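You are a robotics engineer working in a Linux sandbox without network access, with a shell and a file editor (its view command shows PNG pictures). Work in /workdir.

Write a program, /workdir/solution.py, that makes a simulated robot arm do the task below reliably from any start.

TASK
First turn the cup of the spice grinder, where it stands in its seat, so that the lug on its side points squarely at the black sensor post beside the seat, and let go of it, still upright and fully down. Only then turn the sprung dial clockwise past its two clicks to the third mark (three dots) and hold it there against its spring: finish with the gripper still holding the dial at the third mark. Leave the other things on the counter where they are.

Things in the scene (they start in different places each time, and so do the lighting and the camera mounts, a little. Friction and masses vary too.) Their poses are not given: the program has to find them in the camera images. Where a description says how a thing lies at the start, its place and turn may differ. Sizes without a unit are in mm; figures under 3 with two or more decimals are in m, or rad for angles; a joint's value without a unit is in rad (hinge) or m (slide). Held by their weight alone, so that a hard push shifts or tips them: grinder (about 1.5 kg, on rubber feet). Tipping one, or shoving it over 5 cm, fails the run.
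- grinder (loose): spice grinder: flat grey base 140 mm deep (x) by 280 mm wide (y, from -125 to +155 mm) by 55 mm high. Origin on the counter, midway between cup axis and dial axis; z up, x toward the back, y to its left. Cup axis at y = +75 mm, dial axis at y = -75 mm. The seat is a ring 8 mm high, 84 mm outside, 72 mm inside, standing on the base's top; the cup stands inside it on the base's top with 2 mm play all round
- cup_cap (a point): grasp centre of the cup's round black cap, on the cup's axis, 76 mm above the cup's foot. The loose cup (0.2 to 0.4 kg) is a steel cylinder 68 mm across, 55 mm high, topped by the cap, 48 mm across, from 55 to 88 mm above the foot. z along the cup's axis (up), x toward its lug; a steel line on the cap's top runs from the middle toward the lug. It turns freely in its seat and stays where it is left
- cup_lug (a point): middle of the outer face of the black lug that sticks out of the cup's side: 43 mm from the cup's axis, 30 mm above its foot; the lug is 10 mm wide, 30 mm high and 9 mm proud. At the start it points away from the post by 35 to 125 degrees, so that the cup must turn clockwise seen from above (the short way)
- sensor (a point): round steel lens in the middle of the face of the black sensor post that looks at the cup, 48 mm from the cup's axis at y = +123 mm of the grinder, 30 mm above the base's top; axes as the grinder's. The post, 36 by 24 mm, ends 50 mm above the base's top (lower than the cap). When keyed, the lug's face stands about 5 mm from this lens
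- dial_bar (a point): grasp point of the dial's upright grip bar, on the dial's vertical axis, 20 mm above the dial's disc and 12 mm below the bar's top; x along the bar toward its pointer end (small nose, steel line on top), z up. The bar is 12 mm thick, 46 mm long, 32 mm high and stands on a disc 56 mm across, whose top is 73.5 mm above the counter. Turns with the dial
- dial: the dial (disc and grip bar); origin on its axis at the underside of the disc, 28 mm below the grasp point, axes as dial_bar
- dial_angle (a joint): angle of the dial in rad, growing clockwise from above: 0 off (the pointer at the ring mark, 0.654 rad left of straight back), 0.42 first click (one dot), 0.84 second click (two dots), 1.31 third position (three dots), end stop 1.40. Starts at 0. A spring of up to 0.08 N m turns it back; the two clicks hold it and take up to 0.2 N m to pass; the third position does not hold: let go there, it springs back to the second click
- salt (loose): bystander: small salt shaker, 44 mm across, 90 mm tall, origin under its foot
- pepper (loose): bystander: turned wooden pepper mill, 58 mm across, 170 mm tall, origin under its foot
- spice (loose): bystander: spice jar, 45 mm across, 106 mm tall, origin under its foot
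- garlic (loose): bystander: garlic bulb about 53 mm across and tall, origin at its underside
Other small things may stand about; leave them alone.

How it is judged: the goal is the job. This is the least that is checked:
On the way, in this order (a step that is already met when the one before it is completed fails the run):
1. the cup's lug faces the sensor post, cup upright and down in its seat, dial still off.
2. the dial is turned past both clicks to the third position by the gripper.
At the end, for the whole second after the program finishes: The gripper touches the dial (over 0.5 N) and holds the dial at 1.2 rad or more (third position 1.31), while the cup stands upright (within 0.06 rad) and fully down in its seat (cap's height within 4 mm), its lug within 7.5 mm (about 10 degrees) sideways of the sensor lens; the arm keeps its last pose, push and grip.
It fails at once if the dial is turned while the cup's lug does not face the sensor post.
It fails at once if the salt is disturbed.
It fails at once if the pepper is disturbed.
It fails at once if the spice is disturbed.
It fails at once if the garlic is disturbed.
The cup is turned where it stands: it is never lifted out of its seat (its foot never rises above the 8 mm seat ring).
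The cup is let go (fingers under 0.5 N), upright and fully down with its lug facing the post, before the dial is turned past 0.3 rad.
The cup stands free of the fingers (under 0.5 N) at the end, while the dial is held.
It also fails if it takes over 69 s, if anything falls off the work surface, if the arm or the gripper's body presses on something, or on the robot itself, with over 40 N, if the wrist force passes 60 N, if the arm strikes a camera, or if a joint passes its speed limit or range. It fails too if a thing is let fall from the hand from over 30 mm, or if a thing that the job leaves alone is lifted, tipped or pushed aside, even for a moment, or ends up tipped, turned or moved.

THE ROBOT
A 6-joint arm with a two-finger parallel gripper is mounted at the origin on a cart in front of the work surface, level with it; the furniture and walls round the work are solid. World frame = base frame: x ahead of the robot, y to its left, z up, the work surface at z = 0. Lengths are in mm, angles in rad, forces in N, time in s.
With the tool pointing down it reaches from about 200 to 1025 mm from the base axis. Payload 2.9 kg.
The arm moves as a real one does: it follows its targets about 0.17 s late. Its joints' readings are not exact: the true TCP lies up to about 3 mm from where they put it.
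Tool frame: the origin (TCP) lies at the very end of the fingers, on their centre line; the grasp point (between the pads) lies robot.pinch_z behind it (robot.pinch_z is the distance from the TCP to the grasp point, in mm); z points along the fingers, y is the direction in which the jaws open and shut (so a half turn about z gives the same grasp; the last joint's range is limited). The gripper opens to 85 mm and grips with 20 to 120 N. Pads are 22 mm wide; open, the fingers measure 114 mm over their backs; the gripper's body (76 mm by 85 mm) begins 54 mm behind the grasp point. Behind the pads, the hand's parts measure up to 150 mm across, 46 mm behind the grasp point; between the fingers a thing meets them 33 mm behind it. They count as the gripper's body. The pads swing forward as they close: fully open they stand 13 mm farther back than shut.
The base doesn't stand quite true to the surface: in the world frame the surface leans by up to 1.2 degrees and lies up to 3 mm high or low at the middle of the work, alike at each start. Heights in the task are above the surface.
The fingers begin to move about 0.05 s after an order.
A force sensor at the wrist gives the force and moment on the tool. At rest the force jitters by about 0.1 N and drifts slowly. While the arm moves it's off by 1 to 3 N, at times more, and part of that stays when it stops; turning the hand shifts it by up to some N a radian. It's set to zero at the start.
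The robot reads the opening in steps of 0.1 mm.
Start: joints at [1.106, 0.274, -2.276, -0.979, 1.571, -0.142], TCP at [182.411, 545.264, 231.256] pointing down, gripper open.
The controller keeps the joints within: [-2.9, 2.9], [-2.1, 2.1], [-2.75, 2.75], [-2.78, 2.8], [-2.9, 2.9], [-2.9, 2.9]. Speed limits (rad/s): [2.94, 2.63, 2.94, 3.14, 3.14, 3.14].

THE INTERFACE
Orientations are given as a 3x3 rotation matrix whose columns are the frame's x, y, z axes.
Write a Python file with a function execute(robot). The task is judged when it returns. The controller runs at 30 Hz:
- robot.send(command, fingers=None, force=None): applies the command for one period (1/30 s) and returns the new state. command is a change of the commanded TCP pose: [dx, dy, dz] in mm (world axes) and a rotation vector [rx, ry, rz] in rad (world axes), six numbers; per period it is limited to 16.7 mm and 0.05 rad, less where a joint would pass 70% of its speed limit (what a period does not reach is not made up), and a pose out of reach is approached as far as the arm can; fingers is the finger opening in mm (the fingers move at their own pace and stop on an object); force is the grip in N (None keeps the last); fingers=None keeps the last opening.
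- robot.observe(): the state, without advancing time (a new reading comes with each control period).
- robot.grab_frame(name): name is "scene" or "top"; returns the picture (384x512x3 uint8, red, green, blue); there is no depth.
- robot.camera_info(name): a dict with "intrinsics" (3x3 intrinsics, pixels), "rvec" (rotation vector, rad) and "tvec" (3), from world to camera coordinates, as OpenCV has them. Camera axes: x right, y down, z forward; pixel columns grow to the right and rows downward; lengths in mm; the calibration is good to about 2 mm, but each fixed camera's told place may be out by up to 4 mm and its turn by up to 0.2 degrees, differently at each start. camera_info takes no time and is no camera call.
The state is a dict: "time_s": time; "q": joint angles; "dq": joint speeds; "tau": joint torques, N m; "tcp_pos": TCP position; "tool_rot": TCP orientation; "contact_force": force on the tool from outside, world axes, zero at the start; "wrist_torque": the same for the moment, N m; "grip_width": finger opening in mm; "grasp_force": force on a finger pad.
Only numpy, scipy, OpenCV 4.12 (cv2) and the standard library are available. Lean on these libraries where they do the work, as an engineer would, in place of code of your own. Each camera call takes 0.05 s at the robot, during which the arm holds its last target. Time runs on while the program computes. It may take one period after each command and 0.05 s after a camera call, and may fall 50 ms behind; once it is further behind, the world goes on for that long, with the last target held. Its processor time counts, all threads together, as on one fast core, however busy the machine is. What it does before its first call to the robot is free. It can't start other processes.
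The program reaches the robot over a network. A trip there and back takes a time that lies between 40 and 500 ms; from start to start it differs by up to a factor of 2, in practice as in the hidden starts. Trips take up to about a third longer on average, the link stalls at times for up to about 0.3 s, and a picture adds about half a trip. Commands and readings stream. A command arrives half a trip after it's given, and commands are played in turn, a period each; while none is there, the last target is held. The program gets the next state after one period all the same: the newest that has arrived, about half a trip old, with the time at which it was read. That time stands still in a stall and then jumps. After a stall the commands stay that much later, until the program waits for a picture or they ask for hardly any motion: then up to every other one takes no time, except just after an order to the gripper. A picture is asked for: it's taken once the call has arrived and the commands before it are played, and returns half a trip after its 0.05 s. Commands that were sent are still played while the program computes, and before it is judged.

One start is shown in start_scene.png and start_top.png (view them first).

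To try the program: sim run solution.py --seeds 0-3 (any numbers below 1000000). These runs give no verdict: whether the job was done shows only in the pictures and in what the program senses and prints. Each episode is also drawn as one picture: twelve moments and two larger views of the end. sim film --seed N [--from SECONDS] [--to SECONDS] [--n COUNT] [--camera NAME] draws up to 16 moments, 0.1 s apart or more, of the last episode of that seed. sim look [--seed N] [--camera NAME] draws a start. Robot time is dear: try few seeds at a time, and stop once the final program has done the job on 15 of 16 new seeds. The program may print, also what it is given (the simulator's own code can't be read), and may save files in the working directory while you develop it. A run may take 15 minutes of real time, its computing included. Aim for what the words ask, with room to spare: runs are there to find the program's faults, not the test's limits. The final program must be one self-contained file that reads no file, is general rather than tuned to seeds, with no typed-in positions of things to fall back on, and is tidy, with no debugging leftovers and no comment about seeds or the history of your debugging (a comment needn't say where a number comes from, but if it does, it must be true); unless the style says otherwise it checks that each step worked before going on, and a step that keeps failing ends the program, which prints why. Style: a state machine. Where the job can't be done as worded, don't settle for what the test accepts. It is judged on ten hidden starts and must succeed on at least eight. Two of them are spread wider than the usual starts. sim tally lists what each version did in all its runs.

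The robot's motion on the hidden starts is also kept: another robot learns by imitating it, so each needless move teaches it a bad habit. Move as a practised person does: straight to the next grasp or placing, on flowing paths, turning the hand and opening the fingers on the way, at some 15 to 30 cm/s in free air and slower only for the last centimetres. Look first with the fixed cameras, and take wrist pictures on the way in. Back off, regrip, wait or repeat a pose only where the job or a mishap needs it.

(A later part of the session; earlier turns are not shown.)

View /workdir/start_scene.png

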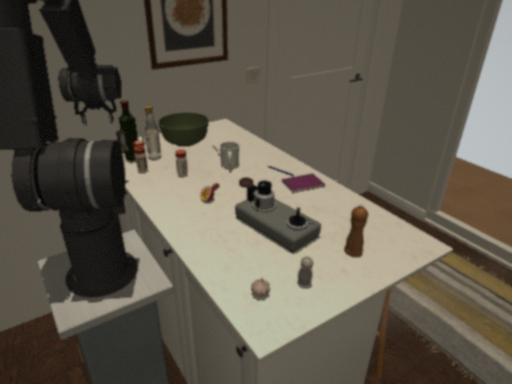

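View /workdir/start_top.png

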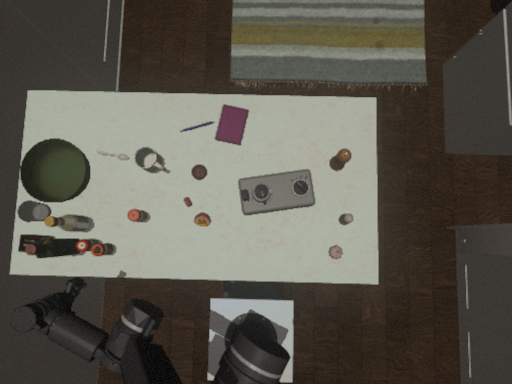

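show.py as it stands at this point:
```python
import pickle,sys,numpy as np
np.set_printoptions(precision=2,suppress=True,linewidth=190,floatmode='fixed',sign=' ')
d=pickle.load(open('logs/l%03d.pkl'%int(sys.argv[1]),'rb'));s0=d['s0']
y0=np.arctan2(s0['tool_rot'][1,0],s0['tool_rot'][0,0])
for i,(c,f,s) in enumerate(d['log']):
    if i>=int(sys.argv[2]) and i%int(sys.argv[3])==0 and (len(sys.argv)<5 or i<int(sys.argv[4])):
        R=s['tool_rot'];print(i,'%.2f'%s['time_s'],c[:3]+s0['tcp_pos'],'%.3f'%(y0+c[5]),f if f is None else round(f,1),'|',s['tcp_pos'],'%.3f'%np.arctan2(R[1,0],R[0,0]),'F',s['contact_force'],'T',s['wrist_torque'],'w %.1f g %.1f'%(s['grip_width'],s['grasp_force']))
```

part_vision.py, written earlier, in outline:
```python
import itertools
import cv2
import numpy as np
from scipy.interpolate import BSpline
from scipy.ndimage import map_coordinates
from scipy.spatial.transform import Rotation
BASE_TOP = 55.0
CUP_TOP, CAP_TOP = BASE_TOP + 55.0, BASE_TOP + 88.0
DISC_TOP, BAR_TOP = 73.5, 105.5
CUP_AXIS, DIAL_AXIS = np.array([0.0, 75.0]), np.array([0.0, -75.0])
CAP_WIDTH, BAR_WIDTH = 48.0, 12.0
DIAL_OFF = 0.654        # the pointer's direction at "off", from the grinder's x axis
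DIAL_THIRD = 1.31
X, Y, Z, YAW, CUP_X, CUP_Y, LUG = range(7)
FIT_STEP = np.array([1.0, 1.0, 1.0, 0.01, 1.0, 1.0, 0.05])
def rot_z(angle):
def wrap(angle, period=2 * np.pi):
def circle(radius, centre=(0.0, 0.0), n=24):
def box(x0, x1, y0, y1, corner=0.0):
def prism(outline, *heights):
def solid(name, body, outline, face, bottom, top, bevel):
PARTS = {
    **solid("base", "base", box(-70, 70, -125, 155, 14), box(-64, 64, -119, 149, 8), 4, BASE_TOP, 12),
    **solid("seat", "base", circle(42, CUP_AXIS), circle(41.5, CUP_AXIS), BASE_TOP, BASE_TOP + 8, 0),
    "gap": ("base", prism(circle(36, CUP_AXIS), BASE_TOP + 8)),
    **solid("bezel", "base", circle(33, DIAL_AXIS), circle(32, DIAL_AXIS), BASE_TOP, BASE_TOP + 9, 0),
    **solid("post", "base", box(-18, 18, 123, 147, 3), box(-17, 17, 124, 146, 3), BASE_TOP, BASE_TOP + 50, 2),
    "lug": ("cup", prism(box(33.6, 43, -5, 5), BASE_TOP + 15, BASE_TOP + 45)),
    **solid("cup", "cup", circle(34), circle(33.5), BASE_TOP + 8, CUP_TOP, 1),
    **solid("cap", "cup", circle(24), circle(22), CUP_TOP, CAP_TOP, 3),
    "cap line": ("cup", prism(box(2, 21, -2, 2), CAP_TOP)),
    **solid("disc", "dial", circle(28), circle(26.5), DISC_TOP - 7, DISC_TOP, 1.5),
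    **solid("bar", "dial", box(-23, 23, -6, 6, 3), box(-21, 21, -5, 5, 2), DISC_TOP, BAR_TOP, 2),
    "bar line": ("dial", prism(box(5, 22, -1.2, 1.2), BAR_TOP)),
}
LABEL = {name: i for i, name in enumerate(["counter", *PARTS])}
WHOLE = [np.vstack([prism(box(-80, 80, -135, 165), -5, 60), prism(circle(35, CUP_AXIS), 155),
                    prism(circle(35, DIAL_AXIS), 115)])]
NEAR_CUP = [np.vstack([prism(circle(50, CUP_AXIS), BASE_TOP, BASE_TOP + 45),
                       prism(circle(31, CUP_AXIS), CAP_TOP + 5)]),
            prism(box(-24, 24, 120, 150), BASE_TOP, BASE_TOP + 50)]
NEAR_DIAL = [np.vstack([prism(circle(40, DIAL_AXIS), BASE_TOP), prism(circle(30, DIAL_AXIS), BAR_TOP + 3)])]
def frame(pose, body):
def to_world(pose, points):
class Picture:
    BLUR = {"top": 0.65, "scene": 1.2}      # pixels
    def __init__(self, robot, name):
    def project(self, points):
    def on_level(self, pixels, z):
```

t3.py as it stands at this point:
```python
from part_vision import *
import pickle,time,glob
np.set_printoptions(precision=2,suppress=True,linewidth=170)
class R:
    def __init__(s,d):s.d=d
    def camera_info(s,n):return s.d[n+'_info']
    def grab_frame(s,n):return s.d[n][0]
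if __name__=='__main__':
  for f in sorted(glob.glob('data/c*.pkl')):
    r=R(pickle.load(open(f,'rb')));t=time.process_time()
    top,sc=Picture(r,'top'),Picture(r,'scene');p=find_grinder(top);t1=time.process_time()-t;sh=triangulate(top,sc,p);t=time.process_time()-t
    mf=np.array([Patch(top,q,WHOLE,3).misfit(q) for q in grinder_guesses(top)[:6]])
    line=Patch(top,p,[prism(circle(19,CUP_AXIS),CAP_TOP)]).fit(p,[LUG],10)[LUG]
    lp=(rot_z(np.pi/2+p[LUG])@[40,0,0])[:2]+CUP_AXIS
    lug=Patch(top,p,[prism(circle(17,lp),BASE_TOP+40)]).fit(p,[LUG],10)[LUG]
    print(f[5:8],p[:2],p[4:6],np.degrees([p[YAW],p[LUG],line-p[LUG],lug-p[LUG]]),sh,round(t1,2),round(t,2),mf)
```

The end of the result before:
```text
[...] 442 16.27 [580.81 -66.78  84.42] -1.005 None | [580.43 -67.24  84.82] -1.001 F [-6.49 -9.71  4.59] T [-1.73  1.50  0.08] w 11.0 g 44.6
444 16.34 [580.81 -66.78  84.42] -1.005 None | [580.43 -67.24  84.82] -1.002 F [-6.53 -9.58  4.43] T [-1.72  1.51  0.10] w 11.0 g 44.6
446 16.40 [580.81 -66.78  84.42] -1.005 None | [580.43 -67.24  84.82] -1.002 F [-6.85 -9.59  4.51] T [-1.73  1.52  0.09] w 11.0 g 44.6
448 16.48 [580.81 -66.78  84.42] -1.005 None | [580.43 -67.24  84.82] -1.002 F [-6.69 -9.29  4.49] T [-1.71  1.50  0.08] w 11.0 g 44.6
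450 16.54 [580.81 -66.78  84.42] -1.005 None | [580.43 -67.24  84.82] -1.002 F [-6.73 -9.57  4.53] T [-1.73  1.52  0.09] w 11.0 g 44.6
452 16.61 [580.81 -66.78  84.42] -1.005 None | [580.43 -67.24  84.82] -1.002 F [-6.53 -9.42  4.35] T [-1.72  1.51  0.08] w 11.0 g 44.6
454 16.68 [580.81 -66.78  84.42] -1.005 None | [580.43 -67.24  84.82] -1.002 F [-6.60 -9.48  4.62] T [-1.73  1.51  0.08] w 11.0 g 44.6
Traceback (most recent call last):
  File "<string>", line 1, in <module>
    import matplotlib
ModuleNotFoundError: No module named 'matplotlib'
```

View /workdir/pics/film_13_0.png

```bash
cd /workdir; python3 show.py 1 120 4 | cut -d'|' -f2 | awk 'NR<42 || NR>54'; cat > pz.py <<'E'
from part_vision import *
import pickle,sys
from t3 import R
rows=[]
for k in sys.argv[1:]:
    d=pickle.load(open('logs/l%03d.pkl'%int(k),'rb'))
    pic=lambda n,im:Picture(R({n+'_info':d[n+'_info'],n:[im]}),n)
    p=find_grinder(pic('top',d['pics'][0][2]));row=[]
    for n,i,im in d['pics'][2:]+[(n,0,im) for n,im in d['end'].items()]:
        c=pic(n,im).project(to_world(p,np.array([[0,10,100.]])))[0].astype(int)
        im=im[c[1]-50:c[1]+40,c[0]-50:c[0]+50,::-1]
        row.append(cv2.resize((255*(im/210).clip(0,1)**.7).astype(np.uint8),None,fx=4.5,fy=4.5,interpolation=cv2.INTER_CUBIC))
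    rows.append(np.hstack((row+[row[0]*0]*4)[:4]))
cv2.imwrite('v.png',np.vstack(rows))
E
python3 pz.py 0 1
```

View /workdir/v.png

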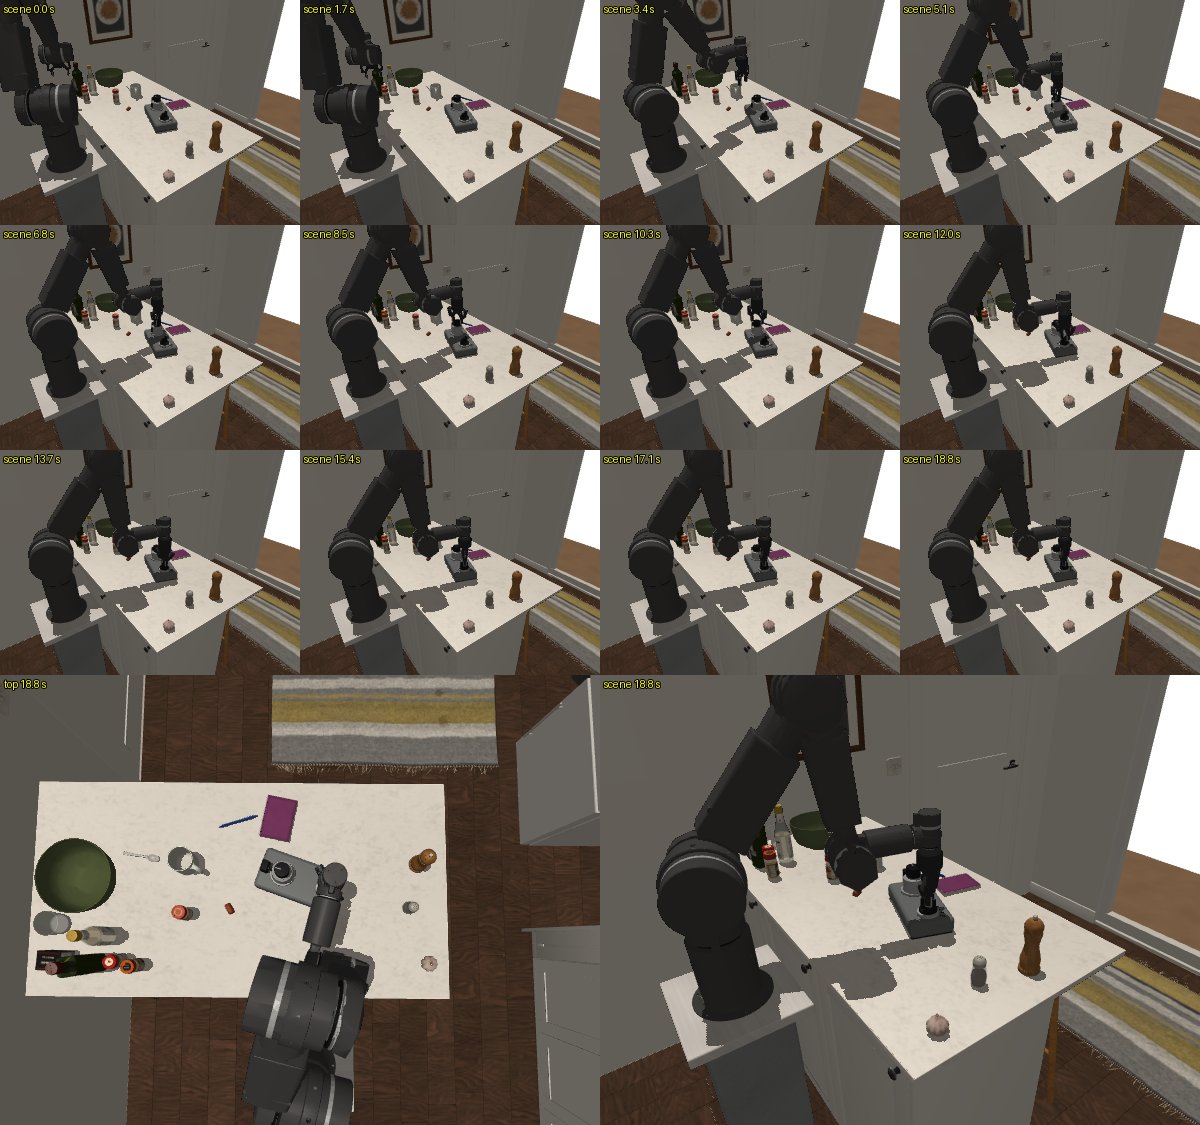

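```text
 [ 608.81   34.79  122.80] 2.500 F [-0.44  0.40 -0.16] T [-0.01  0.02  0.00] w 72.0 g 0.0
 [ 608.44   34.78  122.03] 2.500 F [-0.37  0.62 -0.12] T [ 0.01  0.01 -0.01] w 72.0 g 0.0
 [ 608.08   34.78  121.18] 2.500 F [-0.46  0.45 -0.28] T [-0.01 -0.01 -0.02] w 67.3 g 0.0
 [ 608.40   34.28  121.50] 2.499 F [-13.60 -16.71  29.43] T [-3.78  2.98 -0.03] w 48.0 g 16.6
 [ 608.54   33.75  121.61] 2.498 F [-11.23 -10.89  16.65] T [-2.58  2.35 -0.03] w 47.6 g 23.3
 [ 608.54   33.75  121.61] 2.498 F [-11.36 -10.87  16.76] T [-2.57  2.34 -0.02] w 47.6 g 23.3
 [ 608.54   33.75  121.61] 2.498 F [-11.31 -10.76  16.73] T [-2.58  2.36 -0.01] w 47.6 g 23.4
 [ 608.54   33.75  121.61] 2.498 F [-11.34 -10.69  16.60] T [-2.60  2.34 -0.02] w 47.6 g 23.4
 [ 608.54   33.75  121.61] 2.498 F [-11.33 -10.92  16.68] T [-2.59  2.36 -0.00] w 47.6 g 23.4
 [ 608.54   33.75  121.61] 2.498 F [-11.55 -10.90  16.62] T [-2.58  2.34 -0.02] w 47.6 g 23.4
 [ 608.54   33.75  121.61] 2.498 F [-11.29 -10.90  16.72] T [-2.58  2.36 -0.01] w 47.6 g 23.4
 [ 608.54   33.75  121.61] 2.498 F [-11.47 -11.02  16.68] T [-2.57  2.36 -0.03] w 47.6 g 23.4
 [ 608.54   33.75  121.61] 2.498 F [-11.48 -10.67  16.83] T [-2.58  2.35 -0.02] w 47.6 g 23.4
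 [ 608.54   33.75  121.61] 2.498 F [-11.58 -11.10  16.76] T [-2.57  2.36 -0.02] w 47.6 g 23.4
 [ 608.55   33.73  121.62] 2.468 F [-11.83 -11.70  18.51] T [-2.95  2.49  0.32] w 47.6 g 23.9
 [ 608.55   33.73  121.62] 2.404 F [-11.35 -12.51  17.29] T [-2.96  2.51  0.33] w 47.6 g 24.0
 [ 608.53   33.73  121.60] 2.310 F [-12.64 -12.13  17.59] T [-2.91  2.76  0.32] w 47.6 g 24.1
 [ 608.51   33.74  121.59] 2.191 F [-15.66 -11.80  19.81] T [-2.82  3.29  0.30] w 47.6 g 24.6
 [ 608.52   33.78  121.59] 2.050 F [-10.27  -9.90  13.73] T [-2.08  2.38  0.27] w 47.6 g 23.5
 [ 608.54   33.79  121.61] 1.893 F [-10.60  -7.88  15.31] T [-1.80  2.28  0.25] w 47.6 g 23.5
 [ 608.67   33.82  121.74] 1.724 F [-6.20 -7.07 10.46] T [-1.19  1.40  0.17] w 47.6 g 24.0
 [ 608.80   33.81  121.87] 1.549 F [-6.78 -6.54  9.90] T [-1.15  1.26  0.20] w 47.4 g 24.4
 [ 608.91   33.80  121.99] 1.372 F [-3.83 -5.05  8.51] T [-1.09  0.52  0.17] w 47.4 g 24.2
 [ 609.11   33.77  122.19] 1.198 F [-2.43 -6.19  8.70] T [-1.39  0.19  0.19] w 47.4 g 24.3
 [ 609.13   33.76  122.21] 1.032 F [ 0.88 -7.67  4.41] T [-1.73 -0.53  0.20] w 47.3 g 24.5
 [ 609.24   33.74  122.33] 0.878 F [ 1.40 -7.93  5.50] T [-1.89 -0.35  0.21] w 47.3 g 24.5
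 [ 609.27   33.70  122.35] 0.741 F [  1.61 -11.62   4.47] T [-2.61 -0.73  0.22] w 47.2 g 24.7
 [ 609.22   33.74  122.30] 0.627 F [ 2.76 -8.64 -0.69] T [-2.04 -0.79  0.17] w 47.2 g 25.7
 [ 609.23   33.71  122.31] 0.540 F [  1.85 -10.79  -1.58] T [-2.44 -0.69  0.17] w 47.2 g 25.8
 [ 609.23   33.71  122.31] 0.484 F [  0.97 -10.50   0.16] T [-2.56 -0.54  0.17] w 47.2 g 25.9
 [ 609.22   33.71  122.31] 0.461 F [  0.66 -10.23   0.34] T [-2.63 -0.47  0.17] w 47.2 g 25.9
 [ 609.22   33.70  122.31] 0.455 F [  1.09 -10.68   0.31] T [-2.61 -0.45  0.16] w 47.2 g 25.9
 [ 609.22   33.70  122.31] 0.453 F [  0.93 -10.76   0.40] T [-2.64 -0.44  0.18] w 47.2 g 25.9
 [ 609.22   33.70  122.31] 0.453 F [  0.99 -10.86   0.12] T [-2.63 -0.44  0.19] w 47.2 g 25.9
 [ 609.22   33.70  122.31] 0.452 F [  1.04 -10.74   0.38] T [-2.64 -0.43  0.19] w 47.2 g 25.9
 [ 608.58   33.90  121.91] 0.450 F [-0.48  0.12 -0.85] T [-0.00 -0.00  0.02] w 61.5 g 0.0
 [ 608.20   33.92  121.69] 0.447 F [-0.39 -0.84 -0.34] T [ 0.01  0.02  0.01] w 69.9 g 0.0
 [ 608.02   33.93  121.14] 0.445 F [-0.71 -0.51 -0.15] T [ 0.00  0.01 -0.00] w 69.9 g 0.0
 [ 607.87   33.95  120.68] 0.444 F [-0.52 -0.76 -0.03] T [ 0.01 -0.01  0.02] w 69.9 g 0.0
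 [ 607.89   34.17  120.68] 0.444 F [-0.25 -0.74  0.05] T [ 0.02 -0.01  0.02] w 69.9 g 0.0
 [ 607.88   34.22  120.67] 0.443 F [-0.53 -0.54  0.21] T [-0.01 -0.01  0.03] w 69.9 g 0.0
 [ 636.20 -113.15   85.35] 0.845 F [-0.30 -0.69 -0.48] T [ 0.03 -0.01  0.00] w 21.4 g 0.0
 [ 636.14 -113.08   85.38] 0.845 F [-3.84  4.44  9.56] T [ 1.07  0.80  0.01] w 11.0 g 44.2
 [ 636.10 -113.07   85.39] 0.845 F [-2.61  3.86  8.65] T [ 0.97  0.53  0.00] w 11.0 g 44.1
 [ 636.10 -113.07   85.39] 0.845 F [-2.58  3.84  8.71] T [ 0.96  0.54  0.03] w 11.0 g 44.1
 [ 636.10 -113.07   85.39] 0.845 F [-2.52  3.80  8.69] T [ 0.96  0.53  0.02] w 11.0 g 44.1
 [ 636.10 -113.07   85.39] 0.845 F [-2.73  3.76  8.80] T [ 0.95  0.52  0.02] w 11.0 g 44.1
 [ 636.10 -113.07   85.39] 0.845 F [-2.51  3.95  8.75] T [ 0.98  0.52  0.01] w 11.0 g 44.1
 [ 636.10 -113.07   85.39] 0.845 F [-2.74  3.89  8.88] T [ 0.96  0.53  0.02] w 11.0 g 44.1
 [ 636.10 -113.07   85.39] 0.845 F [-2.56  3.81  8.80] T [ 0.97  0.53  0.03] w 11.0 g 44.1
 [ 636.10 -113.07   85.39] 0.845 F [-2.75  3.88  8.70] T [ 0.97  0.52  0.01] w 11.0 g 44.1
 [ 636.10 -113.07   85.39] 0.845 F [-2.89  3.75  8.82] T [ 0.94  0.53  0.02] w 11.0 g 44.1
 [ 636.11 -113.08   85.39] 0.838 F [-1.71  3.56  8.46] T [ 0.80  0.38  0.03] w 11.0 g 44.0
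 [ 636.14 -113.13   85.43] 0.796 F [ 2.66 -0.99  6.49] T [-0.08 -0.52  0.12] w 11.0 g 43.6
 [ 636.21 -113.22   85.51] 0.728 F [ 5.01 -6.77 -1.70] T [-1.25 -1.12  0.14] w 11.0 g 42.6
 [ 636.20 -113.24   85.50] 0.639 F [ 5.24 -8.83 -1.48] T [-1.62 -0.90  0.12] w 11.0 g 42.6
 [ 636.17 -113.49   85.52] 0.531 F [ 7.31 -6.18 -1.70] T [-1.34 -1.17  0.09] w 11.0 g 42.6
 [ 636.13 -113.67   85.51] 0.418 F [ 4.53 -9.40  0.37] T [-1.80 -0.94  0.10] w 11.0 g 42.7
 [ 636.09 -113.82   85.51] 0.282 F [  2.92 -11.02   0.52] T [-2.05 -0.55  0.19] w 11.0 g 42.8
 [ 636.07 -113.91   85.50] 0.150 F [  1.72 -11.31   0.78] T [-2.29 -0.30  0.12] w 11.0 g 42.8
 [ 636.06 -113.97   85.50] 0.020 F [ 0.43 -9.30  0.56] T [-2.40 -0.12  0.10] w 11.0 g 42.9
 [ 636.05 -113.99   85.50] -0.103 F [ -1.48 -12.35   2.43] T [-2.50  0.10  0.15] w 11.0 g 43.1
 [ 636.04 -114.00   85.50] -0.214 F [ -2.00 -12.43   1.51] T [-2.54  0.30  0.14] w 11.0 g 43.2
 [ 636.03 -114.00   85.49] -0.309 F [ -3.34 -12.85   1.46] T [-2.57  0.47  0.16] w 11.0 g 43.3
 [ 636.03 -114.00   85.49] -0.383 F [ -3.85 -11.82   3.72] T [-2.58  0.60  0.16] w 11.0 g 43.3
 [ 636.02 -114.00   85.49] -0.430 F [ -3.88 -12.05   3.29] T [-2.59  0.69  0.14] w 11.0 g 43.4
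 [ 636.02 -114.00   85.48] -0.450 F [ -3.94 -11.86   3.51] T [-2.57  0.72  0.15] w 11.0 g 43.4
 [ 636.02 -114.00   85.48] -0.456 F [ -3.96 -11.79   3.25] T [-2.57  0.75  0.13] w 11.0 g 43.4
 [ 636.02 -114.00   85.49] -0.457 F [ -3.99 -11.92   3.32] T [-2.57  0.75  0.14] w 11.0 g 43.4
 [ 636.02 -114.00   85.49] -0.457 F [ -4.20 -12.03   3.23] T [-2.58  0.75  0.14] w 11.0 g 43.4
 [ 636.02 -114.00   85.49] -0.457 F [ -4.20 -11.98   3.33] T [-2.58  0.77  0.17] w 11.0 g 43.4
 [ 636.02 -114.00   85.49] -0.457 F [ -4.32 -12.03   3.51] T [-2.58  0.76  0.16] w 11.0 g 43.4
```

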